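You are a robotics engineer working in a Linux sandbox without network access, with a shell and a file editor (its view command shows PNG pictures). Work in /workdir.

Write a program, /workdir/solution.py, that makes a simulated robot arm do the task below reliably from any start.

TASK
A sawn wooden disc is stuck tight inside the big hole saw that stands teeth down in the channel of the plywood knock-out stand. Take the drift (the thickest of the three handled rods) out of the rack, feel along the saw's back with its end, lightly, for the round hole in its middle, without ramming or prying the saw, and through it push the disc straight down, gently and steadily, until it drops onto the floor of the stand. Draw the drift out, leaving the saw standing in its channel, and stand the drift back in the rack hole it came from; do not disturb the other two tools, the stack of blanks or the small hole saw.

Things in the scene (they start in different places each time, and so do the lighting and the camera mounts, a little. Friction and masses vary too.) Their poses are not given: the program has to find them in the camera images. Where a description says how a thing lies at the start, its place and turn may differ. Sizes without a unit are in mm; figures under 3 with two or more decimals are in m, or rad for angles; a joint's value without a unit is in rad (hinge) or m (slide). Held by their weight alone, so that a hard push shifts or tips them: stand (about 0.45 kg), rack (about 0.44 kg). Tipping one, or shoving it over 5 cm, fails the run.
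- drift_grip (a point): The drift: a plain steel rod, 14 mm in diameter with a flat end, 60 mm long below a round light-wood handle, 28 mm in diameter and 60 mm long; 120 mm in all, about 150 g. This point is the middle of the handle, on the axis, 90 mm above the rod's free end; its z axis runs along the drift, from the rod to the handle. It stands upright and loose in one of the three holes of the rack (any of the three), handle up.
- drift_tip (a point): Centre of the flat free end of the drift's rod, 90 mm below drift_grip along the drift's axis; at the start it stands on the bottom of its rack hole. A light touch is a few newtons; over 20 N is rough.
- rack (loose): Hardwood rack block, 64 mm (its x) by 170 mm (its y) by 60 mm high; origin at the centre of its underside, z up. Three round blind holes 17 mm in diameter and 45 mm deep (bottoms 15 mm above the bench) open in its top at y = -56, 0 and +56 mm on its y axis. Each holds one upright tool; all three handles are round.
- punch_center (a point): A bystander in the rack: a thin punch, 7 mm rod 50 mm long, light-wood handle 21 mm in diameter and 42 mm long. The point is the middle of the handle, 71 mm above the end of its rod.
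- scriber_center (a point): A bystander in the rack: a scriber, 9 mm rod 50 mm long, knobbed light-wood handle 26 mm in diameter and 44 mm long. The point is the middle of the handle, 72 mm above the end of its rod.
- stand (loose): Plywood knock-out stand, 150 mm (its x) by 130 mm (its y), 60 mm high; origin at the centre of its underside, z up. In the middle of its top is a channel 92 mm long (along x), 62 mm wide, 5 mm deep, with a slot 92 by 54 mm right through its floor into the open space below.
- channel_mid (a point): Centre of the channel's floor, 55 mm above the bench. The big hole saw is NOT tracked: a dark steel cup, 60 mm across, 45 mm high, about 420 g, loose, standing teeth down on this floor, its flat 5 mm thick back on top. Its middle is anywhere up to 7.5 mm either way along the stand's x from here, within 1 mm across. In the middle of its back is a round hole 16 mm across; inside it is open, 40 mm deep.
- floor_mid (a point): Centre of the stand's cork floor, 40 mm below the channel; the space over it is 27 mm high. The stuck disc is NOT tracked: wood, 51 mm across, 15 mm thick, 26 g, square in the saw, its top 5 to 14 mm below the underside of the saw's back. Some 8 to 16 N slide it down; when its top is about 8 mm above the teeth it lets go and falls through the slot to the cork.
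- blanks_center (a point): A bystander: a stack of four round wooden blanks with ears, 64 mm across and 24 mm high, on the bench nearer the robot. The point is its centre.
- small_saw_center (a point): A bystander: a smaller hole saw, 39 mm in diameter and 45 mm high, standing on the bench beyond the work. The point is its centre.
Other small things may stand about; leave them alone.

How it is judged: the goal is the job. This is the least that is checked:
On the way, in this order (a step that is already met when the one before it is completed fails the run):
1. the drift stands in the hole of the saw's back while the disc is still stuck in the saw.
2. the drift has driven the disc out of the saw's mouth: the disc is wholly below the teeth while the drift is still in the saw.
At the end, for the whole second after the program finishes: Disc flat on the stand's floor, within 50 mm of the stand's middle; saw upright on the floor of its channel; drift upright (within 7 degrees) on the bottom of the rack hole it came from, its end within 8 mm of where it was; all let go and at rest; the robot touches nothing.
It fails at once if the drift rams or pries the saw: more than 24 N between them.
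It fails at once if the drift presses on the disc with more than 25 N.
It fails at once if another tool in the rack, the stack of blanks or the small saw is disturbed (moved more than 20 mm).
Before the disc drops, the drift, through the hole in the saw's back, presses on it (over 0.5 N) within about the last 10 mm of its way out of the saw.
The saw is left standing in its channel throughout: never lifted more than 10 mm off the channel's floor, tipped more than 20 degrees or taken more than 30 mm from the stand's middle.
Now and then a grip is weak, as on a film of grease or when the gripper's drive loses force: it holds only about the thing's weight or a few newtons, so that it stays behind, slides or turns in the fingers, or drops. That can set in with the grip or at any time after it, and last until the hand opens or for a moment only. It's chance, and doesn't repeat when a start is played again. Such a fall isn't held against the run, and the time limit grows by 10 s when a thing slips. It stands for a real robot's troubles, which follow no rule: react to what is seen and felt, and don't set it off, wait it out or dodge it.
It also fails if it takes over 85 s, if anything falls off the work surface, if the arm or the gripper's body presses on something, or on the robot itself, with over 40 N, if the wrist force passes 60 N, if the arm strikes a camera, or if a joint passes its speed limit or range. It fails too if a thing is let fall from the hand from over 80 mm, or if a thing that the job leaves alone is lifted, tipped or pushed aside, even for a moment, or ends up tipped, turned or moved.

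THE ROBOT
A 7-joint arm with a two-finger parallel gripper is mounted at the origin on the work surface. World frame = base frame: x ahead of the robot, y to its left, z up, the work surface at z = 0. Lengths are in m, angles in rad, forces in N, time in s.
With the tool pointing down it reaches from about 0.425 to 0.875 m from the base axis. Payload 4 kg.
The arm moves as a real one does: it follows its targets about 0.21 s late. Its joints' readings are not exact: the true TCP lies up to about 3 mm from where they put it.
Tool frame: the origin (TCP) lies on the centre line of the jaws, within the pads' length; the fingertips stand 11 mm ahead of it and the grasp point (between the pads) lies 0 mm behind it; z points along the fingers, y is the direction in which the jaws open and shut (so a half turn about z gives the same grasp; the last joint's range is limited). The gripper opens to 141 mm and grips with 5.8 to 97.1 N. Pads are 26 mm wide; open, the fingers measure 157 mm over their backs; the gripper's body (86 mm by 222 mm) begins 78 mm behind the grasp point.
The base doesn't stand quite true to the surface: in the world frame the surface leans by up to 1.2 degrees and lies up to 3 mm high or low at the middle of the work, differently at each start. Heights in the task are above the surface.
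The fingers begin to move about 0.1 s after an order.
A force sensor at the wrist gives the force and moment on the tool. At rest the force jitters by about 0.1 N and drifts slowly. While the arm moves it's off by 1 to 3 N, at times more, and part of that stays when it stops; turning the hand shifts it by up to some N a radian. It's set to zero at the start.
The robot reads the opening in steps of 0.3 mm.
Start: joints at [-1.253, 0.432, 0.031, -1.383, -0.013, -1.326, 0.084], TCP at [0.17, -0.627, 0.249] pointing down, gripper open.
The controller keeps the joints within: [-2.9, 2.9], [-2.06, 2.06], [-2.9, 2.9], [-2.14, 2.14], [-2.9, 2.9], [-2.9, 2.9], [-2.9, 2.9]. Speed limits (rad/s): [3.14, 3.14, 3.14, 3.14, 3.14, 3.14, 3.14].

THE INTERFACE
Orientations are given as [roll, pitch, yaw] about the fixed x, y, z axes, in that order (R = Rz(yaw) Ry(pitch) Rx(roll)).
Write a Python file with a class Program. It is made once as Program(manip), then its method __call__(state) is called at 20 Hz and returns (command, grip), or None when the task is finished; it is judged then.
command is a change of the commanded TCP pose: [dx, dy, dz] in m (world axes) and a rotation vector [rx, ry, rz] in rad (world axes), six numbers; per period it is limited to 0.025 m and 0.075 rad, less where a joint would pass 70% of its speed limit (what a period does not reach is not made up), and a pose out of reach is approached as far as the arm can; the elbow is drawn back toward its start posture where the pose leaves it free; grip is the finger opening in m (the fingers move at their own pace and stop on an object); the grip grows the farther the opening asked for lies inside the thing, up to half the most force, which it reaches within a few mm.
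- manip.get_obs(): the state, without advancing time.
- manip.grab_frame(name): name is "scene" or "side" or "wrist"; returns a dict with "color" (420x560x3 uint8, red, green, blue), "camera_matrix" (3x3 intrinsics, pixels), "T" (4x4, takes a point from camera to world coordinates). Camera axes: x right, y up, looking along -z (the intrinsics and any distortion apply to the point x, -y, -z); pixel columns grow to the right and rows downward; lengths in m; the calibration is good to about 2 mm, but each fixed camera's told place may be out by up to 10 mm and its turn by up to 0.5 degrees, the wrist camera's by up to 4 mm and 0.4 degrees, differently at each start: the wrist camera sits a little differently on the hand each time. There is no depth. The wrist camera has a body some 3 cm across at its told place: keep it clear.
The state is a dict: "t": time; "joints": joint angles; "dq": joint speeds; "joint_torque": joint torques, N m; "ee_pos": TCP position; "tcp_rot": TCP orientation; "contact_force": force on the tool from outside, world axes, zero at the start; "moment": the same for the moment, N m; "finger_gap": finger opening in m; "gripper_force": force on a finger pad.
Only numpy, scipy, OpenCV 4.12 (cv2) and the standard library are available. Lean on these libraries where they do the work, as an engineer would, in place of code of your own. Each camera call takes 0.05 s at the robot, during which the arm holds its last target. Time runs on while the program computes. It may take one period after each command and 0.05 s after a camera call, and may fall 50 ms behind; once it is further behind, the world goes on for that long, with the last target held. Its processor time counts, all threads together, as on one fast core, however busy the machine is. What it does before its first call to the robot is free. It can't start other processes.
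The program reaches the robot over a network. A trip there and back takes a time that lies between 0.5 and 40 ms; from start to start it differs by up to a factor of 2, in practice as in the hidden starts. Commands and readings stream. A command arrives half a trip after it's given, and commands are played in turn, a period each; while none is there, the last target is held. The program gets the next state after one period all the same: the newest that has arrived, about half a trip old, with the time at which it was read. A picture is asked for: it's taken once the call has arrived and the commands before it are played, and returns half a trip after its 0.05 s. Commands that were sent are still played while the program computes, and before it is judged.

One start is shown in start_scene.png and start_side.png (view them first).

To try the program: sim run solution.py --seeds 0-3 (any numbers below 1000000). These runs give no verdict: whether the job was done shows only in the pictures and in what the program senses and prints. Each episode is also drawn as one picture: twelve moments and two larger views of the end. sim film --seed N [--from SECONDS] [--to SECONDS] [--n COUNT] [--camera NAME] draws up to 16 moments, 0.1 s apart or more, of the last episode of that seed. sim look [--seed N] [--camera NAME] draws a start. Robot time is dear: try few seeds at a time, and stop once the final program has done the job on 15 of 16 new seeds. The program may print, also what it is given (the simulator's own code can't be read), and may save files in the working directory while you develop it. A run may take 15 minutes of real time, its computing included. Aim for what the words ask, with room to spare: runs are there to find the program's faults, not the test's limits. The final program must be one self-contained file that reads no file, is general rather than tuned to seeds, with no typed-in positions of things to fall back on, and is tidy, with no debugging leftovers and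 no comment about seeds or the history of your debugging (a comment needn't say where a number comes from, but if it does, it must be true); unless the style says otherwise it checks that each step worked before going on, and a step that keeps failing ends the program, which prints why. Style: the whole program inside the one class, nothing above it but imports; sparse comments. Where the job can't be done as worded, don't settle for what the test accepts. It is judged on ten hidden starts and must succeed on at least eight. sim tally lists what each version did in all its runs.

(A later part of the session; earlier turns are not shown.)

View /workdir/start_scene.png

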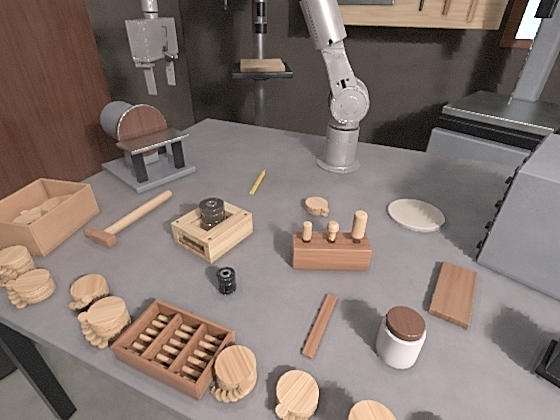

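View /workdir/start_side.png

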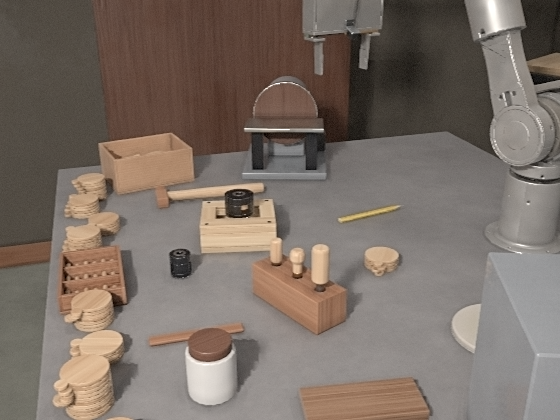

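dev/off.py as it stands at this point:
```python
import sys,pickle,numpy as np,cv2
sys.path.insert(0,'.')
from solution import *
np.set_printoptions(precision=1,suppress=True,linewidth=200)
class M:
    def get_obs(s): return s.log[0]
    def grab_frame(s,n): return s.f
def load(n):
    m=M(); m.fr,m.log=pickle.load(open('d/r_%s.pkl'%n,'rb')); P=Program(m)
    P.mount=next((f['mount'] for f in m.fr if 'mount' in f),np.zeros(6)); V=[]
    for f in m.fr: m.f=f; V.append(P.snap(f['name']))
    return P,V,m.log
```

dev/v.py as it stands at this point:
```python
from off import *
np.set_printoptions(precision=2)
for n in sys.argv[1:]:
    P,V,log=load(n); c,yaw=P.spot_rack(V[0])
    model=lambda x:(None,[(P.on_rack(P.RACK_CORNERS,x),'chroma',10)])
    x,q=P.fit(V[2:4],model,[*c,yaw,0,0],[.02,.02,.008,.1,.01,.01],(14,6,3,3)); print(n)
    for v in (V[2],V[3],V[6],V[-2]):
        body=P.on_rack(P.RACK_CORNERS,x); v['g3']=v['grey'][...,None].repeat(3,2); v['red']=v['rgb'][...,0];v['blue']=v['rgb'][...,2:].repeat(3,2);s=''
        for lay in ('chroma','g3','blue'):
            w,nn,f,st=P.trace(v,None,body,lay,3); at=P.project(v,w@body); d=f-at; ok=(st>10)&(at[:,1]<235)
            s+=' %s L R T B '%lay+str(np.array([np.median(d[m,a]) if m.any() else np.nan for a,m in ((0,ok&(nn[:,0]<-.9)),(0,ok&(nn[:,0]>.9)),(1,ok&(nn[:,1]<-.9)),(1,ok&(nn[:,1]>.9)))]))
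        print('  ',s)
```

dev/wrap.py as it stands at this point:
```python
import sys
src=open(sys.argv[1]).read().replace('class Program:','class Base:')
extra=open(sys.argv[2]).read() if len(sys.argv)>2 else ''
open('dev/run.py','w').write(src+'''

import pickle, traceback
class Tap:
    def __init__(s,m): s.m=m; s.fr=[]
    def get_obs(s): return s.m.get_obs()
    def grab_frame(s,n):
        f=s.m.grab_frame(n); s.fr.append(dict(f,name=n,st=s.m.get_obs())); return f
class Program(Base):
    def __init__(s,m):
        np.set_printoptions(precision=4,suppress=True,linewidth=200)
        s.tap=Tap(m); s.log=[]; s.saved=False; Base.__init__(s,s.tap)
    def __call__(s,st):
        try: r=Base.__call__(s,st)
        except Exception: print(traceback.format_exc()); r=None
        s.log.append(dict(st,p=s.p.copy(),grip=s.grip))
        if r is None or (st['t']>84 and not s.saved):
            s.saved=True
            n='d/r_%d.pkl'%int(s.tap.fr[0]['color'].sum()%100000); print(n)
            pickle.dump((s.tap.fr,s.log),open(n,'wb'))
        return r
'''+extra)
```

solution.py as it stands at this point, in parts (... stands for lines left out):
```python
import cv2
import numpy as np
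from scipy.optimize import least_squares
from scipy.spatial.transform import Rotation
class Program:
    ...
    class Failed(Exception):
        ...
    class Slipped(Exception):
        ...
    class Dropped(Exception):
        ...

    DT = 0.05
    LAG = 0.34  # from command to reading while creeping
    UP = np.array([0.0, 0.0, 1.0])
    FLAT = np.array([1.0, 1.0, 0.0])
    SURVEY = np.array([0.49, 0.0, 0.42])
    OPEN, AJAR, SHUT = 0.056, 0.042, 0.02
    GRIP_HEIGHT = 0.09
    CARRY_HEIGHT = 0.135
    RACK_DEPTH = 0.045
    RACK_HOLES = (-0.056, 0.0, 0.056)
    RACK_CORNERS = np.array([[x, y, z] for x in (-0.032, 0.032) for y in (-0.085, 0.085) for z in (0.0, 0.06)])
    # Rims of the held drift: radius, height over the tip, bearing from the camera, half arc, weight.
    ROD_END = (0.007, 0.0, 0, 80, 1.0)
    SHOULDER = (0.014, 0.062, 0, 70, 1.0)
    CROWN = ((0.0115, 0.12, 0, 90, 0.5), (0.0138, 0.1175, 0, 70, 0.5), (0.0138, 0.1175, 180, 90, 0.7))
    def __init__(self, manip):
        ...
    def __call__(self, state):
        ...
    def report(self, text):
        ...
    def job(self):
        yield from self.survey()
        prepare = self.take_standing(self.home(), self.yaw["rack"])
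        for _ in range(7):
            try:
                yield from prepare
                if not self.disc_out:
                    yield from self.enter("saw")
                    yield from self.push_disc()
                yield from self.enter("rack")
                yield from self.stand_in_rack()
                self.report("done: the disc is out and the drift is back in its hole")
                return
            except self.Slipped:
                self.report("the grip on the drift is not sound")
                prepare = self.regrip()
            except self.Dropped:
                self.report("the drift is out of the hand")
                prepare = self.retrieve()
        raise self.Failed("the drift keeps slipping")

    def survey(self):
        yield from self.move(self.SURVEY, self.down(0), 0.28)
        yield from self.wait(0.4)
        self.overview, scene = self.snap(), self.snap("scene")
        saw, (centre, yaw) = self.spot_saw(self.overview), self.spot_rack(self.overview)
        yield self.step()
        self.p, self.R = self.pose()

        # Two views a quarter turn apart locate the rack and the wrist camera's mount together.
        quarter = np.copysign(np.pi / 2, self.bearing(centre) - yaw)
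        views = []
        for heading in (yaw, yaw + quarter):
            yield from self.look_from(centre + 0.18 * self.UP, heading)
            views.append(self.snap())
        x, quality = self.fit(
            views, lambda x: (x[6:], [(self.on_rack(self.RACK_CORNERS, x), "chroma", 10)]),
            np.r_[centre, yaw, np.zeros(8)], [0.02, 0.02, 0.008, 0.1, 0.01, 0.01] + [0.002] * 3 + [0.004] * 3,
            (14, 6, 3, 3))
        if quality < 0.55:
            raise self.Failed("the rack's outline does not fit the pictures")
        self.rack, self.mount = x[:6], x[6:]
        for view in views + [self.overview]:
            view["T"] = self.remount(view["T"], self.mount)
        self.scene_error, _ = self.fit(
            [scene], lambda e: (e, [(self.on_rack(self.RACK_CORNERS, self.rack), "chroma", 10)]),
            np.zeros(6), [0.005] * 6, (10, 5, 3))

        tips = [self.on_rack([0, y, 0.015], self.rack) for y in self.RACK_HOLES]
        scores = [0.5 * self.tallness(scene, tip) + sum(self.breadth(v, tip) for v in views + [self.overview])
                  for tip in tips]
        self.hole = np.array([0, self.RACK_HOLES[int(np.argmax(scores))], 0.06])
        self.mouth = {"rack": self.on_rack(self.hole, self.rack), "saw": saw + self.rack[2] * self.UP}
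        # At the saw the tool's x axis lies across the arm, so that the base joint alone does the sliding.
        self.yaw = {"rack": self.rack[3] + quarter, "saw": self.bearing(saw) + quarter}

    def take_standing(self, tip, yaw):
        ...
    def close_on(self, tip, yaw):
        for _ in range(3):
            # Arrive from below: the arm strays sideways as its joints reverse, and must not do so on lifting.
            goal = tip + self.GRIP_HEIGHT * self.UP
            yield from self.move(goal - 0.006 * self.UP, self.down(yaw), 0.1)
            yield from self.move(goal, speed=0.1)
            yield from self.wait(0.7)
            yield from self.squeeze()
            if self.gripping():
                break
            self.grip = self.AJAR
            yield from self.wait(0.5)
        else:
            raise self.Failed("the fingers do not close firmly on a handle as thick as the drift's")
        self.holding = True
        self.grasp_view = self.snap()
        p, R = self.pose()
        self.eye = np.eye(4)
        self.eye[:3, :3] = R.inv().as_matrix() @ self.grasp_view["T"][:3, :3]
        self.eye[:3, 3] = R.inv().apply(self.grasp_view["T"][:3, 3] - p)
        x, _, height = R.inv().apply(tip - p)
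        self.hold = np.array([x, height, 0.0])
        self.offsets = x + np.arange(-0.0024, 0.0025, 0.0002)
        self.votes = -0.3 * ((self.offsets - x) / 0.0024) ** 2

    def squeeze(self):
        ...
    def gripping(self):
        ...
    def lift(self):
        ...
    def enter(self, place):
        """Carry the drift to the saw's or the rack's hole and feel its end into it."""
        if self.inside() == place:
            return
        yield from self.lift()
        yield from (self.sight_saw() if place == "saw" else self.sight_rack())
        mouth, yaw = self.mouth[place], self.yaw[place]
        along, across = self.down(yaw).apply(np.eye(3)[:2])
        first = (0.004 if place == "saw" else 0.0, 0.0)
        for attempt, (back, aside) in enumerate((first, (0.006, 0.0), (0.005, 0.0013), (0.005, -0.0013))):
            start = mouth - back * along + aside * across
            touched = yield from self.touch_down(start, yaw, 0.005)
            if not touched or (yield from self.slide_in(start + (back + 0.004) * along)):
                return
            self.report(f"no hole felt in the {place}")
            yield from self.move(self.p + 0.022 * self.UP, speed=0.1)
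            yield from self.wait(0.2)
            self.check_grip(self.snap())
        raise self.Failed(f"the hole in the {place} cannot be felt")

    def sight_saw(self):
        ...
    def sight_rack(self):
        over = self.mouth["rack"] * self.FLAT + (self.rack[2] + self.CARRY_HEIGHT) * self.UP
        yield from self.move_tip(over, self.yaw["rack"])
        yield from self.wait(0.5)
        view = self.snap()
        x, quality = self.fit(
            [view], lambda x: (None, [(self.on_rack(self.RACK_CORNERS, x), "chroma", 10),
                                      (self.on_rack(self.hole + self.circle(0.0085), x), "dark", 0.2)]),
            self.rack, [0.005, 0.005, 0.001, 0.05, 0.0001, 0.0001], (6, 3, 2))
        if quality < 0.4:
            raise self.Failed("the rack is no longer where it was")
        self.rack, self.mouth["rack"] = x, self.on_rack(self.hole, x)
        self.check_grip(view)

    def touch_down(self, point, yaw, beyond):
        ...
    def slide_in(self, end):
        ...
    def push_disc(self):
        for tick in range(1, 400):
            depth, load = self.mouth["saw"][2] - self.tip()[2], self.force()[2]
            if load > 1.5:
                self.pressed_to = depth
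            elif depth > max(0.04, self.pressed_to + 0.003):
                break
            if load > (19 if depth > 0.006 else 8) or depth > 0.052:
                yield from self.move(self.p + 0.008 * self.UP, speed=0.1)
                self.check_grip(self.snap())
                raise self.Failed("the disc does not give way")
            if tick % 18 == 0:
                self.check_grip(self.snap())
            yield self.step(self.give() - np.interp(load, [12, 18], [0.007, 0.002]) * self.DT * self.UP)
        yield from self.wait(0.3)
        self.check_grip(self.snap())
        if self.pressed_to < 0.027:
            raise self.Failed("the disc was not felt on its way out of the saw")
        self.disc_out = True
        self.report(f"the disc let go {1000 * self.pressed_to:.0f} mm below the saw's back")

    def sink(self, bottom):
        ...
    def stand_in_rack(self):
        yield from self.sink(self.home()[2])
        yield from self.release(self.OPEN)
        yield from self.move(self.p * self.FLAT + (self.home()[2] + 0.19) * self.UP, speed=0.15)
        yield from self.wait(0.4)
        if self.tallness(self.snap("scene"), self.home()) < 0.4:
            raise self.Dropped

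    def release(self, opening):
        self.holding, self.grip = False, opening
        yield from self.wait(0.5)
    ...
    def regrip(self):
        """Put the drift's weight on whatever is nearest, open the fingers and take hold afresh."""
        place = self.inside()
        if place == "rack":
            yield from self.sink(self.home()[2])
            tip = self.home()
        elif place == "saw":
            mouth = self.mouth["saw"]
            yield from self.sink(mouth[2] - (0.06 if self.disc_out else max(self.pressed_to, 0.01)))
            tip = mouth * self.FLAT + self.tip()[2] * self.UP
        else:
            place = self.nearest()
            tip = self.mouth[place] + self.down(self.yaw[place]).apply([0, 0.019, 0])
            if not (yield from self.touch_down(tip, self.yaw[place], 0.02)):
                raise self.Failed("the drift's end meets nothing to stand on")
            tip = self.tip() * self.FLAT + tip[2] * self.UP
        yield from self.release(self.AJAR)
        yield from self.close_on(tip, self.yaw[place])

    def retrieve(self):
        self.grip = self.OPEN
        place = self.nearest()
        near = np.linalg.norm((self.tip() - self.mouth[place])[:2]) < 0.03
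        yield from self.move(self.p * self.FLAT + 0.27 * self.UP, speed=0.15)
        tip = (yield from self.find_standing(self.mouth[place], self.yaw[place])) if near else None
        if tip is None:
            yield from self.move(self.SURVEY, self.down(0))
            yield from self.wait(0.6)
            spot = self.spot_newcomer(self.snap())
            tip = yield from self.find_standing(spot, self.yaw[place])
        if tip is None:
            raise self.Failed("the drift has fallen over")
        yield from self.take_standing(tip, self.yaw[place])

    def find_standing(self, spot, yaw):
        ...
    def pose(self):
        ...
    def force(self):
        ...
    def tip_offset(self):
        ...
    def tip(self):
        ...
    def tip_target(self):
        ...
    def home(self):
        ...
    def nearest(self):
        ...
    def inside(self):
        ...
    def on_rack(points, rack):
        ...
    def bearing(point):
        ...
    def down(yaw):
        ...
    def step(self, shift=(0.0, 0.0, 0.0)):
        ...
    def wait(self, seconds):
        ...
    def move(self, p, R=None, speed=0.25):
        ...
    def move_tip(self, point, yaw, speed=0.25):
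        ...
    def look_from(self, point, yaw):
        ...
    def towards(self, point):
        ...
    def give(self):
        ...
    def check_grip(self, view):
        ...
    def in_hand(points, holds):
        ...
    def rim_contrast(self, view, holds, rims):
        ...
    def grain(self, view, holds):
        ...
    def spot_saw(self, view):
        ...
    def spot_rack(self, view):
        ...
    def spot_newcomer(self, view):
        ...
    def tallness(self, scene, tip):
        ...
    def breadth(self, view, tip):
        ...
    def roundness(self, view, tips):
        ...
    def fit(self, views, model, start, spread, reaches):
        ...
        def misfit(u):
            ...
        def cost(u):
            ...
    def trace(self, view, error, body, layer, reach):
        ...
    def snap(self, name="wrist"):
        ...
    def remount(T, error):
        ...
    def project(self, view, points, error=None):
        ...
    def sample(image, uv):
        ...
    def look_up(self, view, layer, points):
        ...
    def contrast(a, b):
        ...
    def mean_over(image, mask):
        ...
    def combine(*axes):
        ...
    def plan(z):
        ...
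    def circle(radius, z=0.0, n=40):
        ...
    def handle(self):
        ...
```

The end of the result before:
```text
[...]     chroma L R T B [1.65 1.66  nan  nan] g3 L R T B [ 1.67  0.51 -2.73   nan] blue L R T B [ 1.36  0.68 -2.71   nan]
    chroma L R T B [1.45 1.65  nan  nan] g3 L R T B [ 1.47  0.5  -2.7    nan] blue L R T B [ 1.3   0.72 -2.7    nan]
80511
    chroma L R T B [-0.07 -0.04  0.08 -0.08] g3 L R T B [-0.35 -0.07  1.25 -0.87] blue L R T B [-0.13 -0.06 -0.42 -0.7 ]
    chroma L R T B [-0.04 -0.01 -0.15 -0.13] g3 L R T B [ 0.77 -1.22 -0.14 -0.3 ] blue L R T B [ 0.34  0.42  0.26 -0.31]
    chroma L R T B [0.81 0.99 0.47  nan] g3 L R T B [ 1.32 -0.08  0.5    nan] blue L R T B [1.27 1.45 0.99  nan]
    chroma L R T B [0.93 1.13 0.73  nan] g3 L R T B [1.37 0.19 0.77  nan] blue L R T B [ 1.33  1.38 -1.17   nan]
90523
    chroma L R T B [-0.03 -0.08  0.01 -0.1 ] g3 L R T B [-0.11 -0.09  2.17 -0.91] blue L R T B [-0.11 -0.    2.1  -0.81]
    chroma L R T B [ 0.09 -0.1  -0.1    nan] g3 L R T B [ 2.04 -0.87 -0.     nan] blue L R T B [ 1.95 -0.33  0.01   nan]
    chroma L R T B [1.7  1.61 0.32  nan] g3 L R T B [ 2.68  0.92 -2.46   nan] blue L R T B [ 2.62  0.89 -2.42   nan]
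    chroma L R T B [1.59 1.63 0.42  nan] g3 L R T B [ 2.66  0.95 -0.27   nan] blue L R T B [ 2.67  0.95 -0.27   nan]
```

```bash
cd /workdir; cat > dev/v.py <<'E'
from off import *
np.set_printoptions(precision=2)
for n in sys.argv[1:]:
    P,V,log=load(n); out=[]
    for v in V:
        if v['name']!='wrist': continue
        r=[]
        for d in ((1,0),(0,1)):
            g=lambda a:cv2.Sobel(cv2.GaussianBlur(a,(0,0),1),cv2.CV_32F,*d)[5:225,5:-5]**2
            a,b=g(v['chroma']),g(v['grey']); c=[(a*np.roll(b,k,d[0])).sum() for k in (-1,0,1)]
            r.append(.5*(c[0]-c[2])/(c[0]-2*c[1]+c[2]))
        out.append(r)
    print(n,np.median(out,0),np.std(out,0))
    P.mount=np.zeros(6); m=P.manip; W=[]
    for i in (2,3,6): m.f=m.fr[i]; W.append(P.snap())
    c,yaw=P.spot_rack(V[0]); st=W[0]['st']; R=Rotation.from_euler('xyz',st['tcp_rot']); T=W[0]['T']; z=R.apply([0,0,1])
    tw=np.r_[np.cross(z,T[:3,3]-st['ee_pos'])@T[:3,:3],z@T[:3,:3]]
    model=lambda x:(x[6:12]+x[12]*tw,[(P.on_rack(P.RACK_CORNERS,x),'chroma',10)])
    print(P.fit(W,model,np.r_[c,yaw,np.zeros(9)],[.02,.02,.008,.1,.01,.01]+[.002]*3+[.004]*3+[.02],(14,6,3,3))[0]*1e3)
E
python3 dev/v.py 82996 48580 80511 90523
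```

```text
82996 [ 0.11 -0.13] [1.03 0.14]
[669.58 -47.49  -0.38 -46.43   2.72   1.47  -1.19  -1.34  -0.33  -1.09   3.74  -0.27  17.97]
48580 [ 0.39 -0.57] [3.12 1.69]
[491.2  -96.43  -0.03 360.45  -2.11  -2.4    0.11   0.17   0.05  -0.07   0.27  -0.55  16.36]
80511 [-0.22  0.29] [0.29 1.58]
[ 468.47   81.03    0.1  -273.13   -0.09   -1.29    3.15   -1.24   -0.35    1.77   -3.23   -0.66   18.55]
90523 [ 0.59 -0.38] [0.17 0.39]
[ 540.34 -100.47    4.22  685.65   -0.32   -3.17    0.88    0.15   -0.23    3.78    0.81   -0.16   16.37]
```

```bash
cd /workdir; python3 - <<'E'
s=open('solution.py').read()
def rep(a,b):
    global s
    assert s.count(a)==1,(s.count(a),a); s=s.replace(a,b)
a=s.index("        # Two views a quarter"); b=s.index("        self.scene_error, _")
s=s[:a]+'''        # A quarter turn and a shift between views locate the rack and the wrist camera's mount together.
        quarter = np.copysign(np.pi / 2, self.bearing(centre) - yaw)
        views = []
        for heading, ahead in ((yaw, 0.0), (yaw + quarter, -0.04), (yaw + quarter, 0.04)):
            yield from self.look_from(centre + self.down(heading).apply([ahead, 0, -0.18]), heading)
            views.append(self.snap())
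        p, R = self.pose()
        eye = np.linalg.inv(self.remount(np.eye(4), np.r_[p, R.as_rotvec()])) @ views[-1]["T"]
        twist = np.r_[np.cross(self.UP, eye[:3, 3]) @ eye[:3, :3], eye[2, :3]]
        x, quality = self.fit(
            views, lambda x: (x[7:] + x[6] * twist, [(self.on_rack(self.RACK_CORNERS, x), "chroma", 10)]),
            np.r_[centre, yaw, np.zeros(9)], [0.02, 0.02, 0.008, 0.1, 0.01, 0.01, 0.02] + [0.002] * 3 + [0.004] * 3,
            (14, 6, 3, 3))
        if quality < 0.55:
            raise self.Failed("the rack's outline does not fit the pictures")
        self.rack, self.mount = x[:6], x[7:] + x[6] * twist
        self.eye = self.remount(eye, self.mount)
        for view in views + [self.overview]:
            view["T"] = self.remount(view["T"], self.mount)
'''+s[b:]
rep('''        self.eye = np.eye(4)
        self.eye[:3, :3] = R.inv().as_matrix() @ self.grasp_view["T"][:3, :3]
        self.eye[:3, 3] = R.inv().apply(self.grasp_view["T"][:3, 3] - p)
''','')
rep('''            yield from self.wait(0.7)
            yield from self.squeeze()
''','''            yield from self.wait(0.4)
            forces = []
            for _ in range(6):
                yield self.step()
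                forces.append(self.state["contact_force"])
            self.zero = np.median(forces, axis=0) - self.WEIGHT * self.UP
            yield from self.squeeze()
''')
rep("    GRIP_HEIGHT = 0.09\n","    WEIGHT = 1.5\n    GRIP_HEIGHT = 0.09\n")
rep('''                yield from self.enter("rack")
                yield from self.stand_in_rack()
''','''                if self.holding:
                    yield from self.enter("rack")
                    yield from self.stand_in_rack()
''')
rep('''            if load > (19 if depth > 0.006 else 8) or depth > 0.052:
''','''            if load > 8 and depth < 0.006:
                yield from self.back_off()
                raise self.Slipped
            if load > 19 or depth > 0.052:
''')
rep('''            yield from self.move(self.p + 0.022 * self.UP, speed=0.1)
            yield from self.wait(0.2)
            self.check_grip(self.snap())
        raise self.Failed(f"the hole in the {place} cannot be felt")
''','''            yield from self.back_off()
        raise self.Failed(f"the hole in the {place} cannot be felt")

    def back_off(self):
        yield from self.move(self.p + 0.022 * self.UP, speed=0.1)
        yield from self.wait(0.2)
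        self.check_grip(self.snap())
''')
rep("for attempt, (back, aside) in enumerate((first, (0.006, 0.0), (0.005, 0.0013), (0.005, -0.0013))):","for back, aside in (first, (0.006, 0.0), (0.005, 0.0013), (0.005, -0.0013)):")
rep('''        yield from self.sink(self.home()[2])
        yield from self.release(self.OPEN)
''','''        yield from self.sink(self.home()[2])
        if self.tip()[2] > self.mouth["rack"][2] - 0.012:
            yield from self.back_off()
            raise self.Slipped
        yield from self.release(self.OPEN)
''')
rep('''        yield from self.take_standing(tip, self.yaw[place])
''','''        if not self.disc_out or np.linalg.norm(tip - self.home()) > 0.007:
            yield from self.take_standing(tip, self.yaw[place])
''')
rep('''        if quality < 0.4:
            raise self.Failed("the rack is no longer where it was")''','''        if quality < 0.2:
            raise self.Failed("the rack is no longer where it was")''')
open('solution.py','w').write(s)
E
cat > dev/inject.py <<'E'
    # fault injection: FAULT=(phase, delay, duration)
    def phase(s,name,g):
        s.t0=getattr(s,'t0',{}); s.t0.setdefault(name,s.state['t'])
        return (yield from g)
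    def lift(s): return s.phase('lift%d'%s.disc_out,Base.lift(s))
    def push_disc(s): return s.phase('push',Base.push_disc(s))
    def sight_saw(s): return s.phase('carry0',Base.sight_saw(s))
    def sight_rack(s): return s.phase('carry1',Base.sight_rack(s))
    _call=__call__
    def __call__(s,st):
        r=s._call(st)
        for ph,dl,du in FAULT:
            t0=getattr(s,'t0',{}).get(ph)
            if r is not None and t0 is not None and 0<=st['t']-t0-dl<du and s.holding: return r[0],0.0295
        return r
E
inj(){ (cat dev/dbg.py dev/inject.py; echo "FAULT=$1") > dev/x.py; python3 dev/wrap.py solution.py dev/x.py; sim run dev/run.py --seeds $2 | grep -v 'tall\|drawn'; }; declare -f inj > dev/inj.sh
inj "[('lift0',0,1.5),('push',3,1.5),('lift1',0.5,1.0)]" 17;  inj "[('lift0',1.5,.8),('push',1.6,3)]" 18
```

```text
seed 17: ran (63.32 s, 0.53 s of it while the program computed)
  peaks (forces smoothed over 0.04 s; joint_speed as a share of its limit): {'wrist_N': 3.73, 'joint_speed': 0.43}
  printed:
       fit 10.4 [591.  130.5   4.9  95.4   9.6  -3.7  13.1   0.2  -2.3  -0.9  -3.4  -0.6  -0.8] 0.99
       fit 10.4 [-3.   3.8  1.3  4.6 -0.4 -5.7] 0.76
       hold 16.5 [-0.  90.4  0. ] [ -0.  108.4   0. ] 0.0
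     16.5 s  the grip on the drift is not sound
       sink 16.6 1.0
       hold 22.4 [ 0. 90.  0.] [-0.8 90.   0. ] 48.548663360998034
       fit 25.2 [ 506.5 -209.8  104.9] 1.0
       fit 25.2 [ 506.3 -209.9  101. ] 0.8
       touch 30.1 True [ 0.1 -0.1 -2. ]
       slide 33.2 True [0.6 0.2 5.2]
       hold 37.0 [-0.8 90.   0. ] [-0.8 84.   0. ] 0.0
     37.0 s  the grip on the drift is not sound
       sink 37.2 3.8
     42.6 s  the disc let go 37 mm below the saw's back
       hold 44.2 [ 0. 90.  0.] [  0. 126.   0.] 0.0
     44.2 s  the grip on the drift is not sound
       sink 44.3 1.5
       hold 50.1 [ 0.2 90.   0. ] [ 1. 90.  0.] 48.525431875605136
       fit 52.5 [591.1 130.    5.4  95.5   9.6  -3.7] 0.74
       hold 52.5 [ 1. 90.  0.] [ 1.2 90.   0. ] 48.52540378225967
       touch 57.8 False [-0.  0. -5.]
       sink 60.0 3.9
     61.9 s  done: the disc is out and the drift is back in its hole
    d/r_38763.pkl
1 run
seed 18: ran (64.43 s, 0.71 s of it while the program computed)
  peaks (forces smoothed over 0.04 s; joint_speed as a share of its limit): {'wrist_N': 3.19, 'joint_speed': 0.45}
  printed:
       fit 10.5 [ 568.  -130.     4.2  230.9   -4.9  -12.    13.4   -0.2    1.5    0.2   -1.3   -0.1   -0.5] 0.97
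       fit 10.5 [-2.2  6.7  7.8  6.4  2.4 -0.2] 0.84
     17.7 s  the drift is out of the hand
       fit 21.1 [ 566.7 -129.5   15.6] 0.82
    standing (np.float32(0.67337424), array([ 0.5673, -0.1277,  0.0142])) [ 0.5667 -0.1295  0.0156] 0.8202247191011236
       hold 29.2 [ 0. 90.  0.] [-1.6 90.   0. ] 48.3794648386538
       fit 31.6 [486.6 102.2 104.1] 1.0
       fit 31.6 [486.6 102.1 103.2] 0.85
       touch 37.0 True [ 0.1 -0.  -3.5]
       slide 39.6 True [-0.3 -0.4  6.6]
       hold 41.5 [-1.6 90.   0. ] [-1.6 95.   0. ] 0.0
     41.5 s  the grip on the drift is not sound
       sink 41.5 -13.0
     47.5 s  the disc let go 38 mm below the saw's back
       hold 50.2 [ 0.1 90.   0. ] [-0.3 90.   0. ] 48.54156135523226
       fit 52.2 [ 567.9 -129.7    5.   229.2   -4.9  -12. ] 0.76
       hold 52.2 [-0.3 90.   0. ] [-0.5 90.   0. ] 48.54124088189565
       touch 57.6 False [-0.  -0.  -5.1]
       sink 61.0 -2.8
     63.0 s  done: the disc is out and the drift is back in its hole
    d/r_40015.pkl
1 run
```

```bash
cd /workdir; python3 - <<'E'
s=open('solution.py').read()
def rep(a,b):
    global s
    assert s.count(a)==1,(s.count(a),a); s=s.replace(a,b)
rep('''        first = (0.004 if place == "saw" else 0.0, 0.0)
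        for back, aside in (first, (0.006, 0.0), (0.005, 0.0013), (0.005, -0.0013)):
            start = mouth - back * along + aside * across
            touched = yield from self.touch_down(start, yaw, 0.005)
            if not touched or (yield from self.slide_in(start + (back + 0.004) * along)):
                return
''','''        lead_in, clear_depth = (0.004, 0.008) if place == "saw" else (0.0, 0.005)
        for back, aside in ((lead_in, 0.0), (0.006, 0.0), (0.005, 0.0013), (0.005, -0.0013)):
            start = mouth - back * along + aside * across
            if not (yield from self.touch_down(start, yaw, clear_depth)):
                return
            if abs(self.tip()[2] - mouth[2]) < 0.008:
                mouth[2] = self.tip()[2]
            if (yield from self.slide_in(start + (back + 0.004) * along)):
                return
''')
rep('''        if not self.disc_out or np.linalg.norm(tip - self.home()) > 0.007:
            yield from self.take_standing(tip, self.yaw[place])
''','''        if np.linalg.norm(tip - self.home()) > 0.007:
            yield from self.take_standing(tip, self.yaw[place])
        elif not self.disc_out:
            yield from self.take_standing(self.home(), self.yaw["rack"])
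''')
open('solution.py','w').write(s)
E
python3 dev/wrap.py solution.py dev/dbg.py; sim run dev/run.py --seeds 20-29 | grep -v 'drawn\|printed'
```

```text
seed 20: ran (50.67 s, 0.67 s of it while the program computed)
  peaks (forces smoothed over 0.04 s; joint_speed as a share of its limit): {'wrist_N': 3.39, 'joint_speed': 0.44}
       fit 10.7 [ 606.3 -137.9    3.6  197.2   -9.7   -7.5   17.1    0.6    0.    -0.2   -2.     0.    -0.5] 0.98
       fit 10.7 [ 2.   0.5  7.2  0.4 -0.   4.5] 0.86
       tall 0.0
       tall 0.98
       tall 0.0
       hold 18.3 [-0.1 90.2  0. ] [-1.1 90.2  0. ] 48.54860836174339
       fit 20.8 [489.7 103.2 103.6] 1.0
       fit 20.8 [489.6 103.5  99.1] 0.87
       hold 20.8 [-1.1 90.2  0. ] [-1.3 90.2  0. ] 48.54900029953569
       touch 25.2 True [ 0.  -0.  -0.2]
       slide 28.0 True [ 0.4 -0.3  3.1]
     34.2 s  the disc let go 36 mm below the saw's back
       fit 39.0 [ 606.1 -137.1    4.3  197.    -9.7   -7.5] 0.79
       touch 44.3 False [-0.  0. -5.]
       sink 47.3 -0.7
       tall 0.99
     49.3 s  done: the disc is out and the drift is back in its hole
    d/r_22750.pkl
seed 21: ran (50.74 s, 0.68 s of it while the program computed)
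  peaks (forces smoothed over 0.04 s; joint_speed as a share of its limit): {'wrist_N': 5.01, 'joint_speed': 0.46}
       fit 10.6 [ 468.4  152.5    1.7 -140.7   -7.5    9.1   18.8   -0.5   -2.4   -0.7   -1.3    0.7   -0.9] 0.95
       fit 10.6 [-3.1 -2.4  8.4 -1.5 -1.1 -3. ] 0.77
       tall 1.0
       tall 0.0
       tall 0.02
       hold 18.3 [-0.  90.3  0. ] [-0.2 90.3  0. ] 48.54968113337236
       fit 20.6 [ 578.  -118.3  101.7] 1.0
       fit 20.6 [ 578.  -118.2  103.6] 0.89
       hold 20.6 [-0.2 90.3  0. ] [-0.  90.3  0. ] 48.54916690514074
       touch 25.4 True [ 0.1 -0.1 -1.5]
       slide 28.6 True [ 0.4 -0.3  3.3]
     34.6 s  the disc let go 36 mm below the saw's back
       hold 37.3 [-0.  90.3  0. ] [ 0.2 90.3  0. ] 48.54998230934143
       fit 39.2 [ 468.6  152.3    1.3 -140.6   -7.5    9.1] 0.96
       hold 39.2 [ 0.2 90.3  0. ] [-0.2 90.3  0. ] 48.54932963848114
       touch 44.5 False [-0. -0. -5.]
       sink 47.4 0.3
       tall 1.0
     49.3 s  done: the disc is out and the drift is back in its hole
    d/r_64681.pkl
seed 22: ran (50.23 s, 0.66 s of it while the program computed)
  peaks (forces smoothed over 0.04 s; joint_speed as a share of its limit): {'wrist_N': 5.44, 'joint_speed': 0.47}
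       fit 10.7 [ 475.2 -154.9   -1.6  339.8   -5.8   -1.7   19.3    0.     0.4    0.2   -3.1    0.8   -0.5] 0.96
       fit 10.7 [-4.3 -1.7 14.  -0.2  3.5 -4.6] 0.6
       tall 0.0
       tall 0.0
       tall 0.96
       hold 18.4 [-0.2 90.   0. ] [-0.4 90.   0. ] 48.54943215221283
       fit 20.6 [524.6 115.4  98.4] 1.0
       fit 20.6 [524.5 115.6  96. ] 0.84
       hold 20.6 [-0.4 90.   0. ] [-0.6 90.   0. ] 48.54960087206564
       touch 24.9 True [ 0.1 -0.1  0.1]
       slide 27.8 True [ 0.2 -0.4  3.1]
     33.9 s  the disc let go 36 mm below the saw's back
       hold 36.6 [-0.6 90.   0. ] [-0.4 90.   0. ] 48.54987323284149
       fit 38.5 [ 475.1 -154.9   -1.2  339.4   -5.8   -1.7] 0.98
       touch 43.9 False [ 0.  0. -5.]
       sink 46.9 -0.4
       tall 0.97
     48.8 s  done: the disc is out and the drift is back in its hole
    d/r_23318.pkl
seed 23: ran (50.97 s, 0.54 s of it while the program computed)
  peaks (forces smoothed over 0.04 s; joint_speed as a share of its limit): {'wrist_N': 2.85, 'joint_speed': 0.42}
       fit 10.8 [660.2 232.8   3.  232.9 -11.2  -2.3  15.   -0.2  -0.2  -0.2   2.1   1.3  -0.4] 0.99
       fit 10.8 [-7.7  4.1 11.8  0.7  5.5 -1.3] 0.69
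       tall 0.03
       tall 1.0
       tall 0.0
       hold 18.3 [-2.  90.3  0. ] [-1.  90.3  0. ] 48.52892480324954
       fit 20.8 [644.2 -62.5 103. ] 1.0
       fit 20.8 [644.  -62.1 107.6] 0.93
       hold 20.8 [-1.  90.3  0. ] [-0.8 90.3  0. ] 48.52899136254564
       touch 25.6 True [ 0.1 -0.  -1.7]
       slide 28.6 True [0.2 0.2 3. ]
     34.6 s  the disc let go 36 mm below the saw's back
       fit 39.5 [660.2 232.5   2.7 231.1 -11.2  -2.3] 0.79
       touch 44.7 False [-0.  -0.  -5.1]
       sink 47.6 0.3
       tall 0.99
     49.6 s  done: the disc is out and the drift is back in its hole
    d/r_62017.pkl
seed 24: ran (49.98 s, 0.58 s of it while the program computed)
  peaks (forces smoothed over 0.04 s; joint_speed as a share of its limit): {'wrist_N': 3.13, 'joint_speed': 0.47}
       fit 10.4 [475.5 -83.2  -2.3 169.9  10.3  -3.4  19.    2.3  -3.8  -0.8  -3.2  -4.4  -1.5] 0.95
       fit 10.4 [-2.3  0.8  9.5  2.4  1.9 -2.5] 0.79
       tall 0.99
       tall 0.04
       tall 0.0
       hold 18.3 [-0.  90.1  0. ] [-0.6 90.1  0. ] 48.533918189350516
       fit 20.7 [582.2  98.5  97.7] 1.0
       fit 20.7 [582.4  98.2 102.2] 0.9
       hold 20.7 [-0.6 90.1  0. ] [-0.8 90.1  0. ] 48.53341631940566
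       touch 25.0 True [ 0.1 -0.  -0. ]
       slide 27.6 True [-0.5 -0.8  3. ]
     33.7 s  the disc let go 36 mm below the saw's back
       hold 36.4 [-0.8 90.1  0. ] [-0.6 90.1  0. ] 48.54566253707162
       fit 38.5 [475.2 -82.2  -2.8 167.7  10.3  -3.4] 0.53
       touch 43.8 False [-0.1 -0.3 -5.1]
       sink 46.6 0.4
       tall 1.0
     48.6 s  done: the disc is out and the drift is back in its hole
    d/r_63699.pkl
seed 25: ran (51.67 s, 0.58 s of it while the program computed)
  peaks (forces smoothed over 0.04 s; joint_speed as a share of its limit): {'wrist_N': 3.94, 'joint_speed': 0.46}
       fit 10.7 [419.8 183.4   0.8  93.1  -2.1   5.   20.4   2.3   0.2   0.1  -1.4  -3.4  -1. ] 0.98
       fit 10.7 [-3.5  0.4  8.9  2.5  0.2 -0.2] 0.86
       tall 0.0
       tall 0.98
       tall 0.0
       hold 18.3 [-0.1 90.3  0. ] [-0.9 90.3  0. ] 48.54399190109689
       fit 21.5 [ 445.  -285.6  100.9] 1.0
       fit 21.5 [ 445.4 -285.2  105.1] 0.92
       touch 26.3 True [ 0.  -0.1 -2. ]
       slide 28.5 True [-1.6  0.1  3.1]
     34.6 s  the disc let go 36 mm below the saw's back
       fit 40.2 [419.8 183.3   0.3  93.   -2.1   5. ] 0.74
       touch 45.6 False [ 0.2  0.1 -5.1]
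       sink 48.3 0.5
       tall 0.99
     50.3 s  done: the disc is out and the drift is back in its hole
    d/r_9350.pkl
seed 26: ran (52.71 s, 0.63 s of it while the program computed)
  peaks (forces smoothed over 0.04 s; joint_speed as a share of its limit): {'wrist_N': 4.0, 'joint_speed': 0.42}
       fit 10.6 [674.3 145.6  -3.3  27.3  -5.8  -0.   10.5   1.1   1.3   0.6   3.8  -2.1  -0.5] 0.99
       fit 10.6 [-8.4  6.7  3.5  4.3  1.7 -3.9] 0.78
       tall 0.0
       tall 1.0
       tall 0.01
       hold 18.3 [-0.1 90.3  0. ] [-0.3 90.3  0. ] 48.54819050990045
       fit 21.4 [ 607.9 -295.    96.7] 1.0
       fit 21.4 [ 608.  -294.5  102.9] 0.86
       touch 26.6 True [-0.1 -0.  -3.1]
       slide 29.7 True [0.4 0.1 3. ]
     35.7 s  the disc let go 36 mm below the saw's back
       fit 41.2 [674.5 145.4  -3.7  24.4  -5.8  -0. ] 0.77
       touch 46.5 False [-0. -0. -5.]
       sink 49.4 0.3
       tall 1.0
     51.3 s  done: the disc is out and the drift is back in its hole
    d/r_92736.pkl
seed 27: ran (51.25 s, 0.47 s of it while the program computed)
  peaks (forces smoothed over 0.04 s; joint_speed as a share of its limit): {'wrist_N': 4.4, 'joint_speed': 0.44}
       fit 10.5 [ 500.3 -182.3   -2.5 -589.7    5.6  -11.5   17.7   -1.9   -0.5    0.1   -4.6    3.2   -0.5] 0.95
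       fit 10.5 [-1.3  4.9  2.   4.   2.4 -0.5] 0.85
       tall 0.99
       tall 0.07
       tall 0.02
       hold 18.2 [-0.  90.2  0. ] [-0.8 90.2  0. ] 48.545293557835976
       fit 20.9 [696.4 142.7  97.6] 1.0
       fit 20.9 [696.3 143.3 106.1] 0.82
       touch 25.6 True [ 0.1 -0.  -1.7]
       slide 28.4 True [0.2 0.3 3.2]
     34.4 s  the disc let go 36 mm below the saw's back
       fit 39.7 [ 500.2 -182.4   -2.7 -590.6    5.6  -11.5] 0.95
       hold 39.7 [-0.8 90.2  0. ] [-1.  90.2  0. ] 48.548220824450254
       touch 45.0 False [-0. -0. -5.]
       sink 47.9 0.2
       tall 1.0
     49.9 s  done: the disc is out and the drift is back in its hole
    d/r_71235.pkl
seed 28: ran (50.65 s, 0.69 s of it while the program computed)
  peaks (forces smoothed over 0.04 s; joint_speed as a share of its limit): {'wrist_N': 3.7, 'joint_speed': 0.43}
       fit 10.7 [599.2 231.1   1.7 685.3   5.5 -10.2  15.8   1.4  -2.7  -0.8  -3.7  -1.1  -0.7] 0.92
       fit 10.7 [-10.8   3.8   3.4   0.9   4.   -5.6] 0.78
       tall 0.0
       tall 0.01
       tall 1.0
       hold 18.4 [-0.4 90.   0. ] [-0.8 90.   0. ] 48.54635915561175
       fit 20.5 [497.3 -32.3 101.7] 1.0
       fit 20.5 [497.3 -32.4 101.9] 0.89
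       touch 25.4 True [-0.1 -0.1 -1.9]
       slide 28.1 True [-0.9 -0.3  3.1]
     34.1 s  the disc let go 36 mm below the saw's back
       fit 39.1 [599.  230.7   1.4 685.    5.5 -10.2] 0.94
       hold 39.1 [-0.8 90.   0. ] [-1. 90.  0.] 48.54850009549409
       touch 44.4 False [ 0.  -0.  -5.1]
       sink 47.3 0.2
       tall 1.0
     49.2 s  done: the disc is out and the drift is back in its hole
    d/r_59772.pkl
seed 29: ran (49.59 s, 0.6 s of it while the program computed)
  peaks (forces smoothed over 0.04 s; joint_speed as a share of its limit): {'wrist_N': 3.93, 'joint_speed': 0.46}
       fit 10.4 [504.7  47.5   0.7 137.9 -14.9  -1.4  22.6   0.5   1.5   0.4  -2.6   0.4  -0.5] 0.99
       fit 10.4 [ 2.6  3.8  0.1  4.4 -3.   2.3] 0.83
       tall 0.0
       tall 1.0
       tall 0.17
       hold 18.0 [-0. 90.  0.] [-0.4 90.   0. ] 48.54889072885271
       fit 20.2 [ 395.7 -259.5  100.8] 1.0
       fit 20.2 [ 395.6 -260.   106.6] 0.87
       hold 20.2 [-0.4 90.   0. ] [-1. 90.  0.] 48.54920563520864
       touch 24.3 True [-0.1 -0.1  0. ]
       slide 27.0 True [-0.7 -0.1  3.1]
     33.0 s  the disc let go 36 mm below the saw's back
       hold 35.7 [-1. 90.  0.] [-0.8 90.   0. ] 48.54900495149195
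       fit 38.0 [504.2  49.   -0.  139.9 -14.9  -1.4] 0.77
       touch 43.4 False [ 0.5  0.1 -5. ]
       sink 46.2 0.7
       tall 1.0
     48.2 s  done: the disc is out and the drift is back in its hole
    d/r_99249.pkl
10 run
```

```bash
cd /workdir; cat > dev/v.py <<'E'
from off import *
import glob,os
np.set_printoptions(precision=2)
for f in sorted(glob.glob('d/r_*'),key=os.path.getmtime)[-16:]:
    n=f[4:-4]; P,V,log=load(n)
    g=lambda k:np.array([l[k] for l in log]); t=g('t');F=g('contact_force');z=g('ee_pos')[:,2]
    held=(g('grip')<.025)&(g('finger_gap')<.028); gf=g('gripper_force')[held&np.roll(held,3)]
    i=np.where((z>.18)&(z<.2)&held&(F[:,2]-np.roll(F[:,2],8)>2.2)&(abs(z-np.roll(z,8))<.003))[0][0]
    zero=np.median(F[i-14:i-6],0); j=i
    while F[j,2]-zero[2]>.8: j+=1
    ax=Rotation.from_euler('xyz',log[i]['tcp_rot']).apply([1,0,0]); d=-(F[i:j]-zero)@ax; L=(F[i:j]-zero)[:,2]
    k=[a for a,v in enumerate(V) if 'hold' in v]; P.eye=V[k[0]]['eye']; gv=V[k[0]-1]; h0=V[k[0]]['hold']; hf=V[k[2]]['hold']
    H=P.combine(np.arange(-.011,.011,.0004),[h0[1]],[0.]); sc=P.rim_contrast(gv,H,[P.SHOULDER,*P.CROWN]); 
    rd=P.roundness(dict(gv,T=np.diag([1,-1,-1,1.])@P.eye),np.c_[H[:,0],0*H[:,0],-H[:,1]])
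    print(n,'gf',gf.min().round(1),'slide %.1fs'%((j-i)/20),'load mean/max %.1f %.1f'%(L.mean(),L.max()),'drag %.2f'%(d[10:].sum()/L[10:].sum()),'x',np.array([hf[0],H[sc.argmax(),0],H[rd.argmax(),0],H[(sc+2*rd).argmax(),0]])*1e3,'maxF %.1f'%(F[:,2].max()-zero[2]))
E
python3 dev/v.py
```

```text
90523 gf 48.5 slide 1.2s load mean/max 3.6 5.0 drag 0.13 x [-1.06 -0.2  -5.   -5.  ] maxF 5.0
82996 gf 48.5 slide 1.1s load mean/max 4.1 6.0 drag 0.23 x [-0.18 -1.8  -1.4  -1.8 ] maxF 6.0
48580 gf 48.5 slide 1.4s load mean/max 3.7 5.5 drag 0.17 x [-0.41 -1.   -1.8  -1.8 ] maxF 5.5
80511 gf 48.5 slide 1.0s load mean/max 2.5 3.1 drag 0.30 x [-0.68  0.2   2.6  -0.6 ] maxF 6.1
38763 gf 0.5 slide 1.4s load mean/max 3.8 5.4 drag 0.27 x [ 0.04 -1.    0.2  -1.  ] maxF 5.4
40015 gf 15.5 slide 1.1s load mean/max 3.2 4.3 drag 0.13 x [ 0.  -1.8 -5.  -1.8] maxF 4.3
23318 gf 48.5 slide 1.4s load mean/max 3.9 5.3 drag 0.15 x [-0.44  0.6  -1.8  -1.4 ] maxF 6.8
64681 gf 48.5 slide 1.4s load mean/max 4.3 5.3 drag 0.23 x [-0.24  0.6   1.4   0.2 ] maxF 6.5
62017 gf 48.5 slide 1.4s load mean/max 3.2 4.3 drag 0.21 x [-0.96 -0.2   2.2  -0.2 ] maxF 4.5
22750 gf 48.5 slide 1.4s load mean/max 3.4 4.7 drag 0.19 x [-1.08 -0.6  -3.4  -2.6 ] maxF 5.0
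63699 gf 48.5 slide 1.1s load mean/max 3.1 4.2 drag 0.19 x [-0.63 -1.   -1.4  -1.  ] maxF 4.7
71235 gf 48.5 slide 0.2s load mean/max 1.5 2.4 drag nan x [-0.84 -0.2   1.   -0.2 ] maxF 3.1
9350 gf 48.5 slide 0.8s load mean/max 1.8 3.2 drag 0.25 x [-0.95 -1.    0.6  -1.4 ] maxF 5.5
92736 gf 48.5 slide 1.3s load mean/max 3.7 5.1 drag 0.23 x [-0.31 -0.2   2.6   0.2 ] maxF 5.9
59772 gf 48.5 slide 0.8s load mean/max 2.0 3.7 drag 0.25 x [-0.78 -1.4  -0.6  -1.  ] maxF 5.5
99249 gf 48.5 slide 0.5s load mean/max 3.0 4.5 drag nan x [-0.42 -2.2  -5.8  -2.2 ] maxF 6.0
/workdir/dev/v.py:15: RuntimeWarning: invalid value encountered in scalar divide
  print(n,'gf',gf.min().round(1),'slide %.1fs'%((j-i)/20),'load mean/max %.1f %.1f'%(L.mean(),L.max()),'drag %.2f'%(d[10:].sum()/L[10:].sum()),'x',np.array([hf[0],H[sc.argmax(),0],H[rd.argmax(),0],H[(sc+2*rd).argmax(),0]])*1e3,'maxF %.1f'%(F[:,2].max()-zero[2]))
```

```bash
cd /workdir; cat > dev/v.py <<'E'
from off import *
import glob,os
np.set_printoptions(precision=4)
L=sum([pickle.load(open(f,'rb'))[1][::15] for f in sorted(glob.glob('d/r_*'))[:10]],[])
Q=np.array([l['joints'] for l in L]);X=np.array([l['ee_pos'] for l in L])
R=Rotation.identity(len(Q)); A=[]
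for i,(ax,sg) in enumerate(zip('zyzyzyz',(1,1,1,-1,1,-1,1))):
    R=R*Rotation.from_euler(ax,sg*Q[:,i]); 
    if i in (0,2,4,5): A+= [R.apply([0,0,1])]+([R.apply([1,0,0])] if i in(2,4) else [])
A=np.stack(A,-1).reshape(-1,len(A)); c,res,*_=np.linalg.lstsq(A,X.ravel(),rcond=None); print(c,np.sqrt(res/len(A)))
# tracker margins on sound grips
for f in sorted(glob.glob('d/r_*'),key=os.path.getmtime)[-10:]:
    P,V,log=load(f[4:-4]); k=[a for a,v in enumerate(V) if 'hold' in v]; P.eye=V[k[0]]['eye']; gv=V[k[0]-1]; o=[]
    for a in k:
        v=V[a];h=v['hold']; rod=v['st']['ee_pos'][2]>.2
        H=P.combine([h[0]],h[1]+np.arange(-.026,.0361,.001),np.radians(np.arange(-10,10.1,1.) if rod else [0.]))
        sc=P.rim_contrast(v,H,[P.SHOULDER,*P.CROWN]+[P.ROD_END]*int(rod))+1.5*P.grain(v,H)@P.grain(gv,h[None])[0]-3*abs(H[:,2])
        far=(abs(H[:,1]-h[1])>.0035)|(abs(H[:,2])>.04); o.append(sc[~far].max()-sc[far].max())
    print(np.round(o,2))
E
python3 dev/v.py
```

```text
[ 1.2161  0.497  -0.0015  0.4592  0.0208  1.2837] [0.0281]
[1.19 0.58 0.7  0.91 0.9  0.85 0.99 0.81 1.05 0.91 0.68 0.78]
[1.12 0.7  0.47 0.69 0.91 0.86 0.9  0.82 0.81 0.83 0.59 0.77]
[0.35 0.14 0.29 0.16 0.2  0.28 0.49 0.5  0.63 0.29 0.08 0.57]
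[0.96 0.33 0.77 0.91 0.86 0.92 0.85 0.93 0.95 0.96 0.6  0.42]
[1.51 0.35 0.78 1.25 1.27 1.04 1.25 1.16 1.1  1.01 0.37 0.47]
[1.16 0.55 0.59 0.73 0.66 0.48 0.49 0.52 0.77 0.42 0.61 0.76]
[0.92 0.51 0.22 0.25 0.24 0.17 0.16 0.19 0.02 0.12 0.38 0.77]
[1.39 0.82 0.54 0.88 0.89 0.83 0.73 0.77 0.69 0.73 0.32 0.85]
[1.29 0.25 0.42 0.86 0.86 0.84 0.65 0.9  0.69 0.73 0.69 0.57]
[1.11 0.37 0.16 0.61 0.58 0.37 0.53 0.44 0.56 0.44 0.56 0.52]
```

```bash
cd /workdir; cat > dev/v.py <<'E'
from off import *
import glob,os,itertools
np.set_printoptions(precision=4)
L=sum([pickle.load(open(f,'rb'))[1][::15] for f in sorted(glob.glob('d/r_*'))[:10]],[])
Q=np.array([l['joints'] for l in L]);X=np.array([l['ee_pos'] for l in L]); out=[]
for s3,s5,s4,s6 in itertools.product((1,-1),repeat=4):
    R=Rotation.identity(len(Q)); A=[]
    for i,(ax,sg) in enumerate(zip('zyzyzyz',(1,1,s3,s4,s5,s6,1))):
        R=R*Rotation.from_euler(ax,sg*Q[:,i]); 
        if i in (0,2,4): A+= [R.apply([0,0,1])]
        if i in (2,3): A+=[R.apply([1,0,0])]
    A=np.stack(A,-1).reshape(-1,len(A)); c,res,*_=np.linalg.lstsq(A,X.ravel(),rcond=None); out.append((np.sqrt(res[0]/len(A)),(s3,s4,s5,s6),c,R.apply([0,0,1]).mean(0)))
for o in sorted(out,key=lambda o:o[0])[:3]: print(o)
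E
python3 dev/v.py
```

```text
(np.float64(0.028094911676555714), (1, -1, -1, 1), array([-0.0482,  0.5049,  0.0044,  0.0469,  0.4634]), array([0.7074, 0.0254, 0.6023]))
(np.float64(0.028094911676555714), (1, -1, -1, -1), array([-0.0482,  0.5049,  0.0044,  0.0469,  0.4634]), array([-0.0039, -0.0145, -0.9987]))
(np.float64(0.028094911676555718), (1, -1, 1, 1), array([-0.0482,  0.5049,  0.0044,  0.0469,  0.4634]), array([0.7028, 0.0112, 0.6036]))
```

```bash
cd /workdir; cat > dev/v.py <<'E'
from off import *
import glob,os,itertools
np.set_printoptions(precision=4,suppress=True)
L=sum([pickle.load(open(f,'rb'))[1][::15] for f in sorted(glob.glob('d/r_*'))[:20]],[])
Q=np.array([l['joints'] for l in L]);X=np.array([l['ee_pos'] for l in L]); out=[]; RT=Rotation.from_euler('xyz',[l['tcp_rot'] for l in L])
for s3,s5,s4,s6 in itertools.product((1,-1),repeat=4):
    R=Rotation.identity(len(Q)); A=[]
    for i,(ax,sg) in enumerate(zip('zyzyzyz',(1,1,s3,s4,s5,s6,1))):
        R=R*Rotation.from_euler(ax,sg*Q[:,i])
        if i in (0,2,4,5): A+= [R.apply(e) for e in np.eye(3)]
    A=np.stack(A,-1).reshape(-1,len(A)); c,res,*_=np.linalg.lstsq(A,X.ravel(),rcond=1e-6); out.append((np.std(A@c-X.ravel()),(s3,s4,s5,s6),c.reshape(-1,3),np.abs(R.apply([0,0,1])-RT.apply([0,0,1])).mean()))
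for o in sorted(out,key=lambda o:o[0])[:3]: print(*o)
E
python3 dev/v.py
```

```text
2.306012032956675e-16 (1, -1, 1, -1) [[-0.      0.0725  0.2428]
 [-0.     -0.0677  0.5132]
 [ 0.     -0.0263  0.4439]
 [-0.     -0.0263  0.3507]] 1.8998364861333164e-16
0.0008488207313210806 (1, -1, 1, 1) [[ 0.0017  0.0736 -0.0987]
 [ 0.0009 -0.0704  0.5115]
 [ 0.0141 -0.0256  0.4453]
 [-0.0028 -0.0256  0.0061]] 0.8353422132770566
0.0008613017424826898 (1, -1, -1, -1) [[ 0.0029  0.0741 -0.1024]
 [ 0.0003 -0.1737  0.5113]
 [ 0.0007  0.0259  0.4443]
 [ 0.0024  0.0259  0.003 ]] 0.017036978737647687
```

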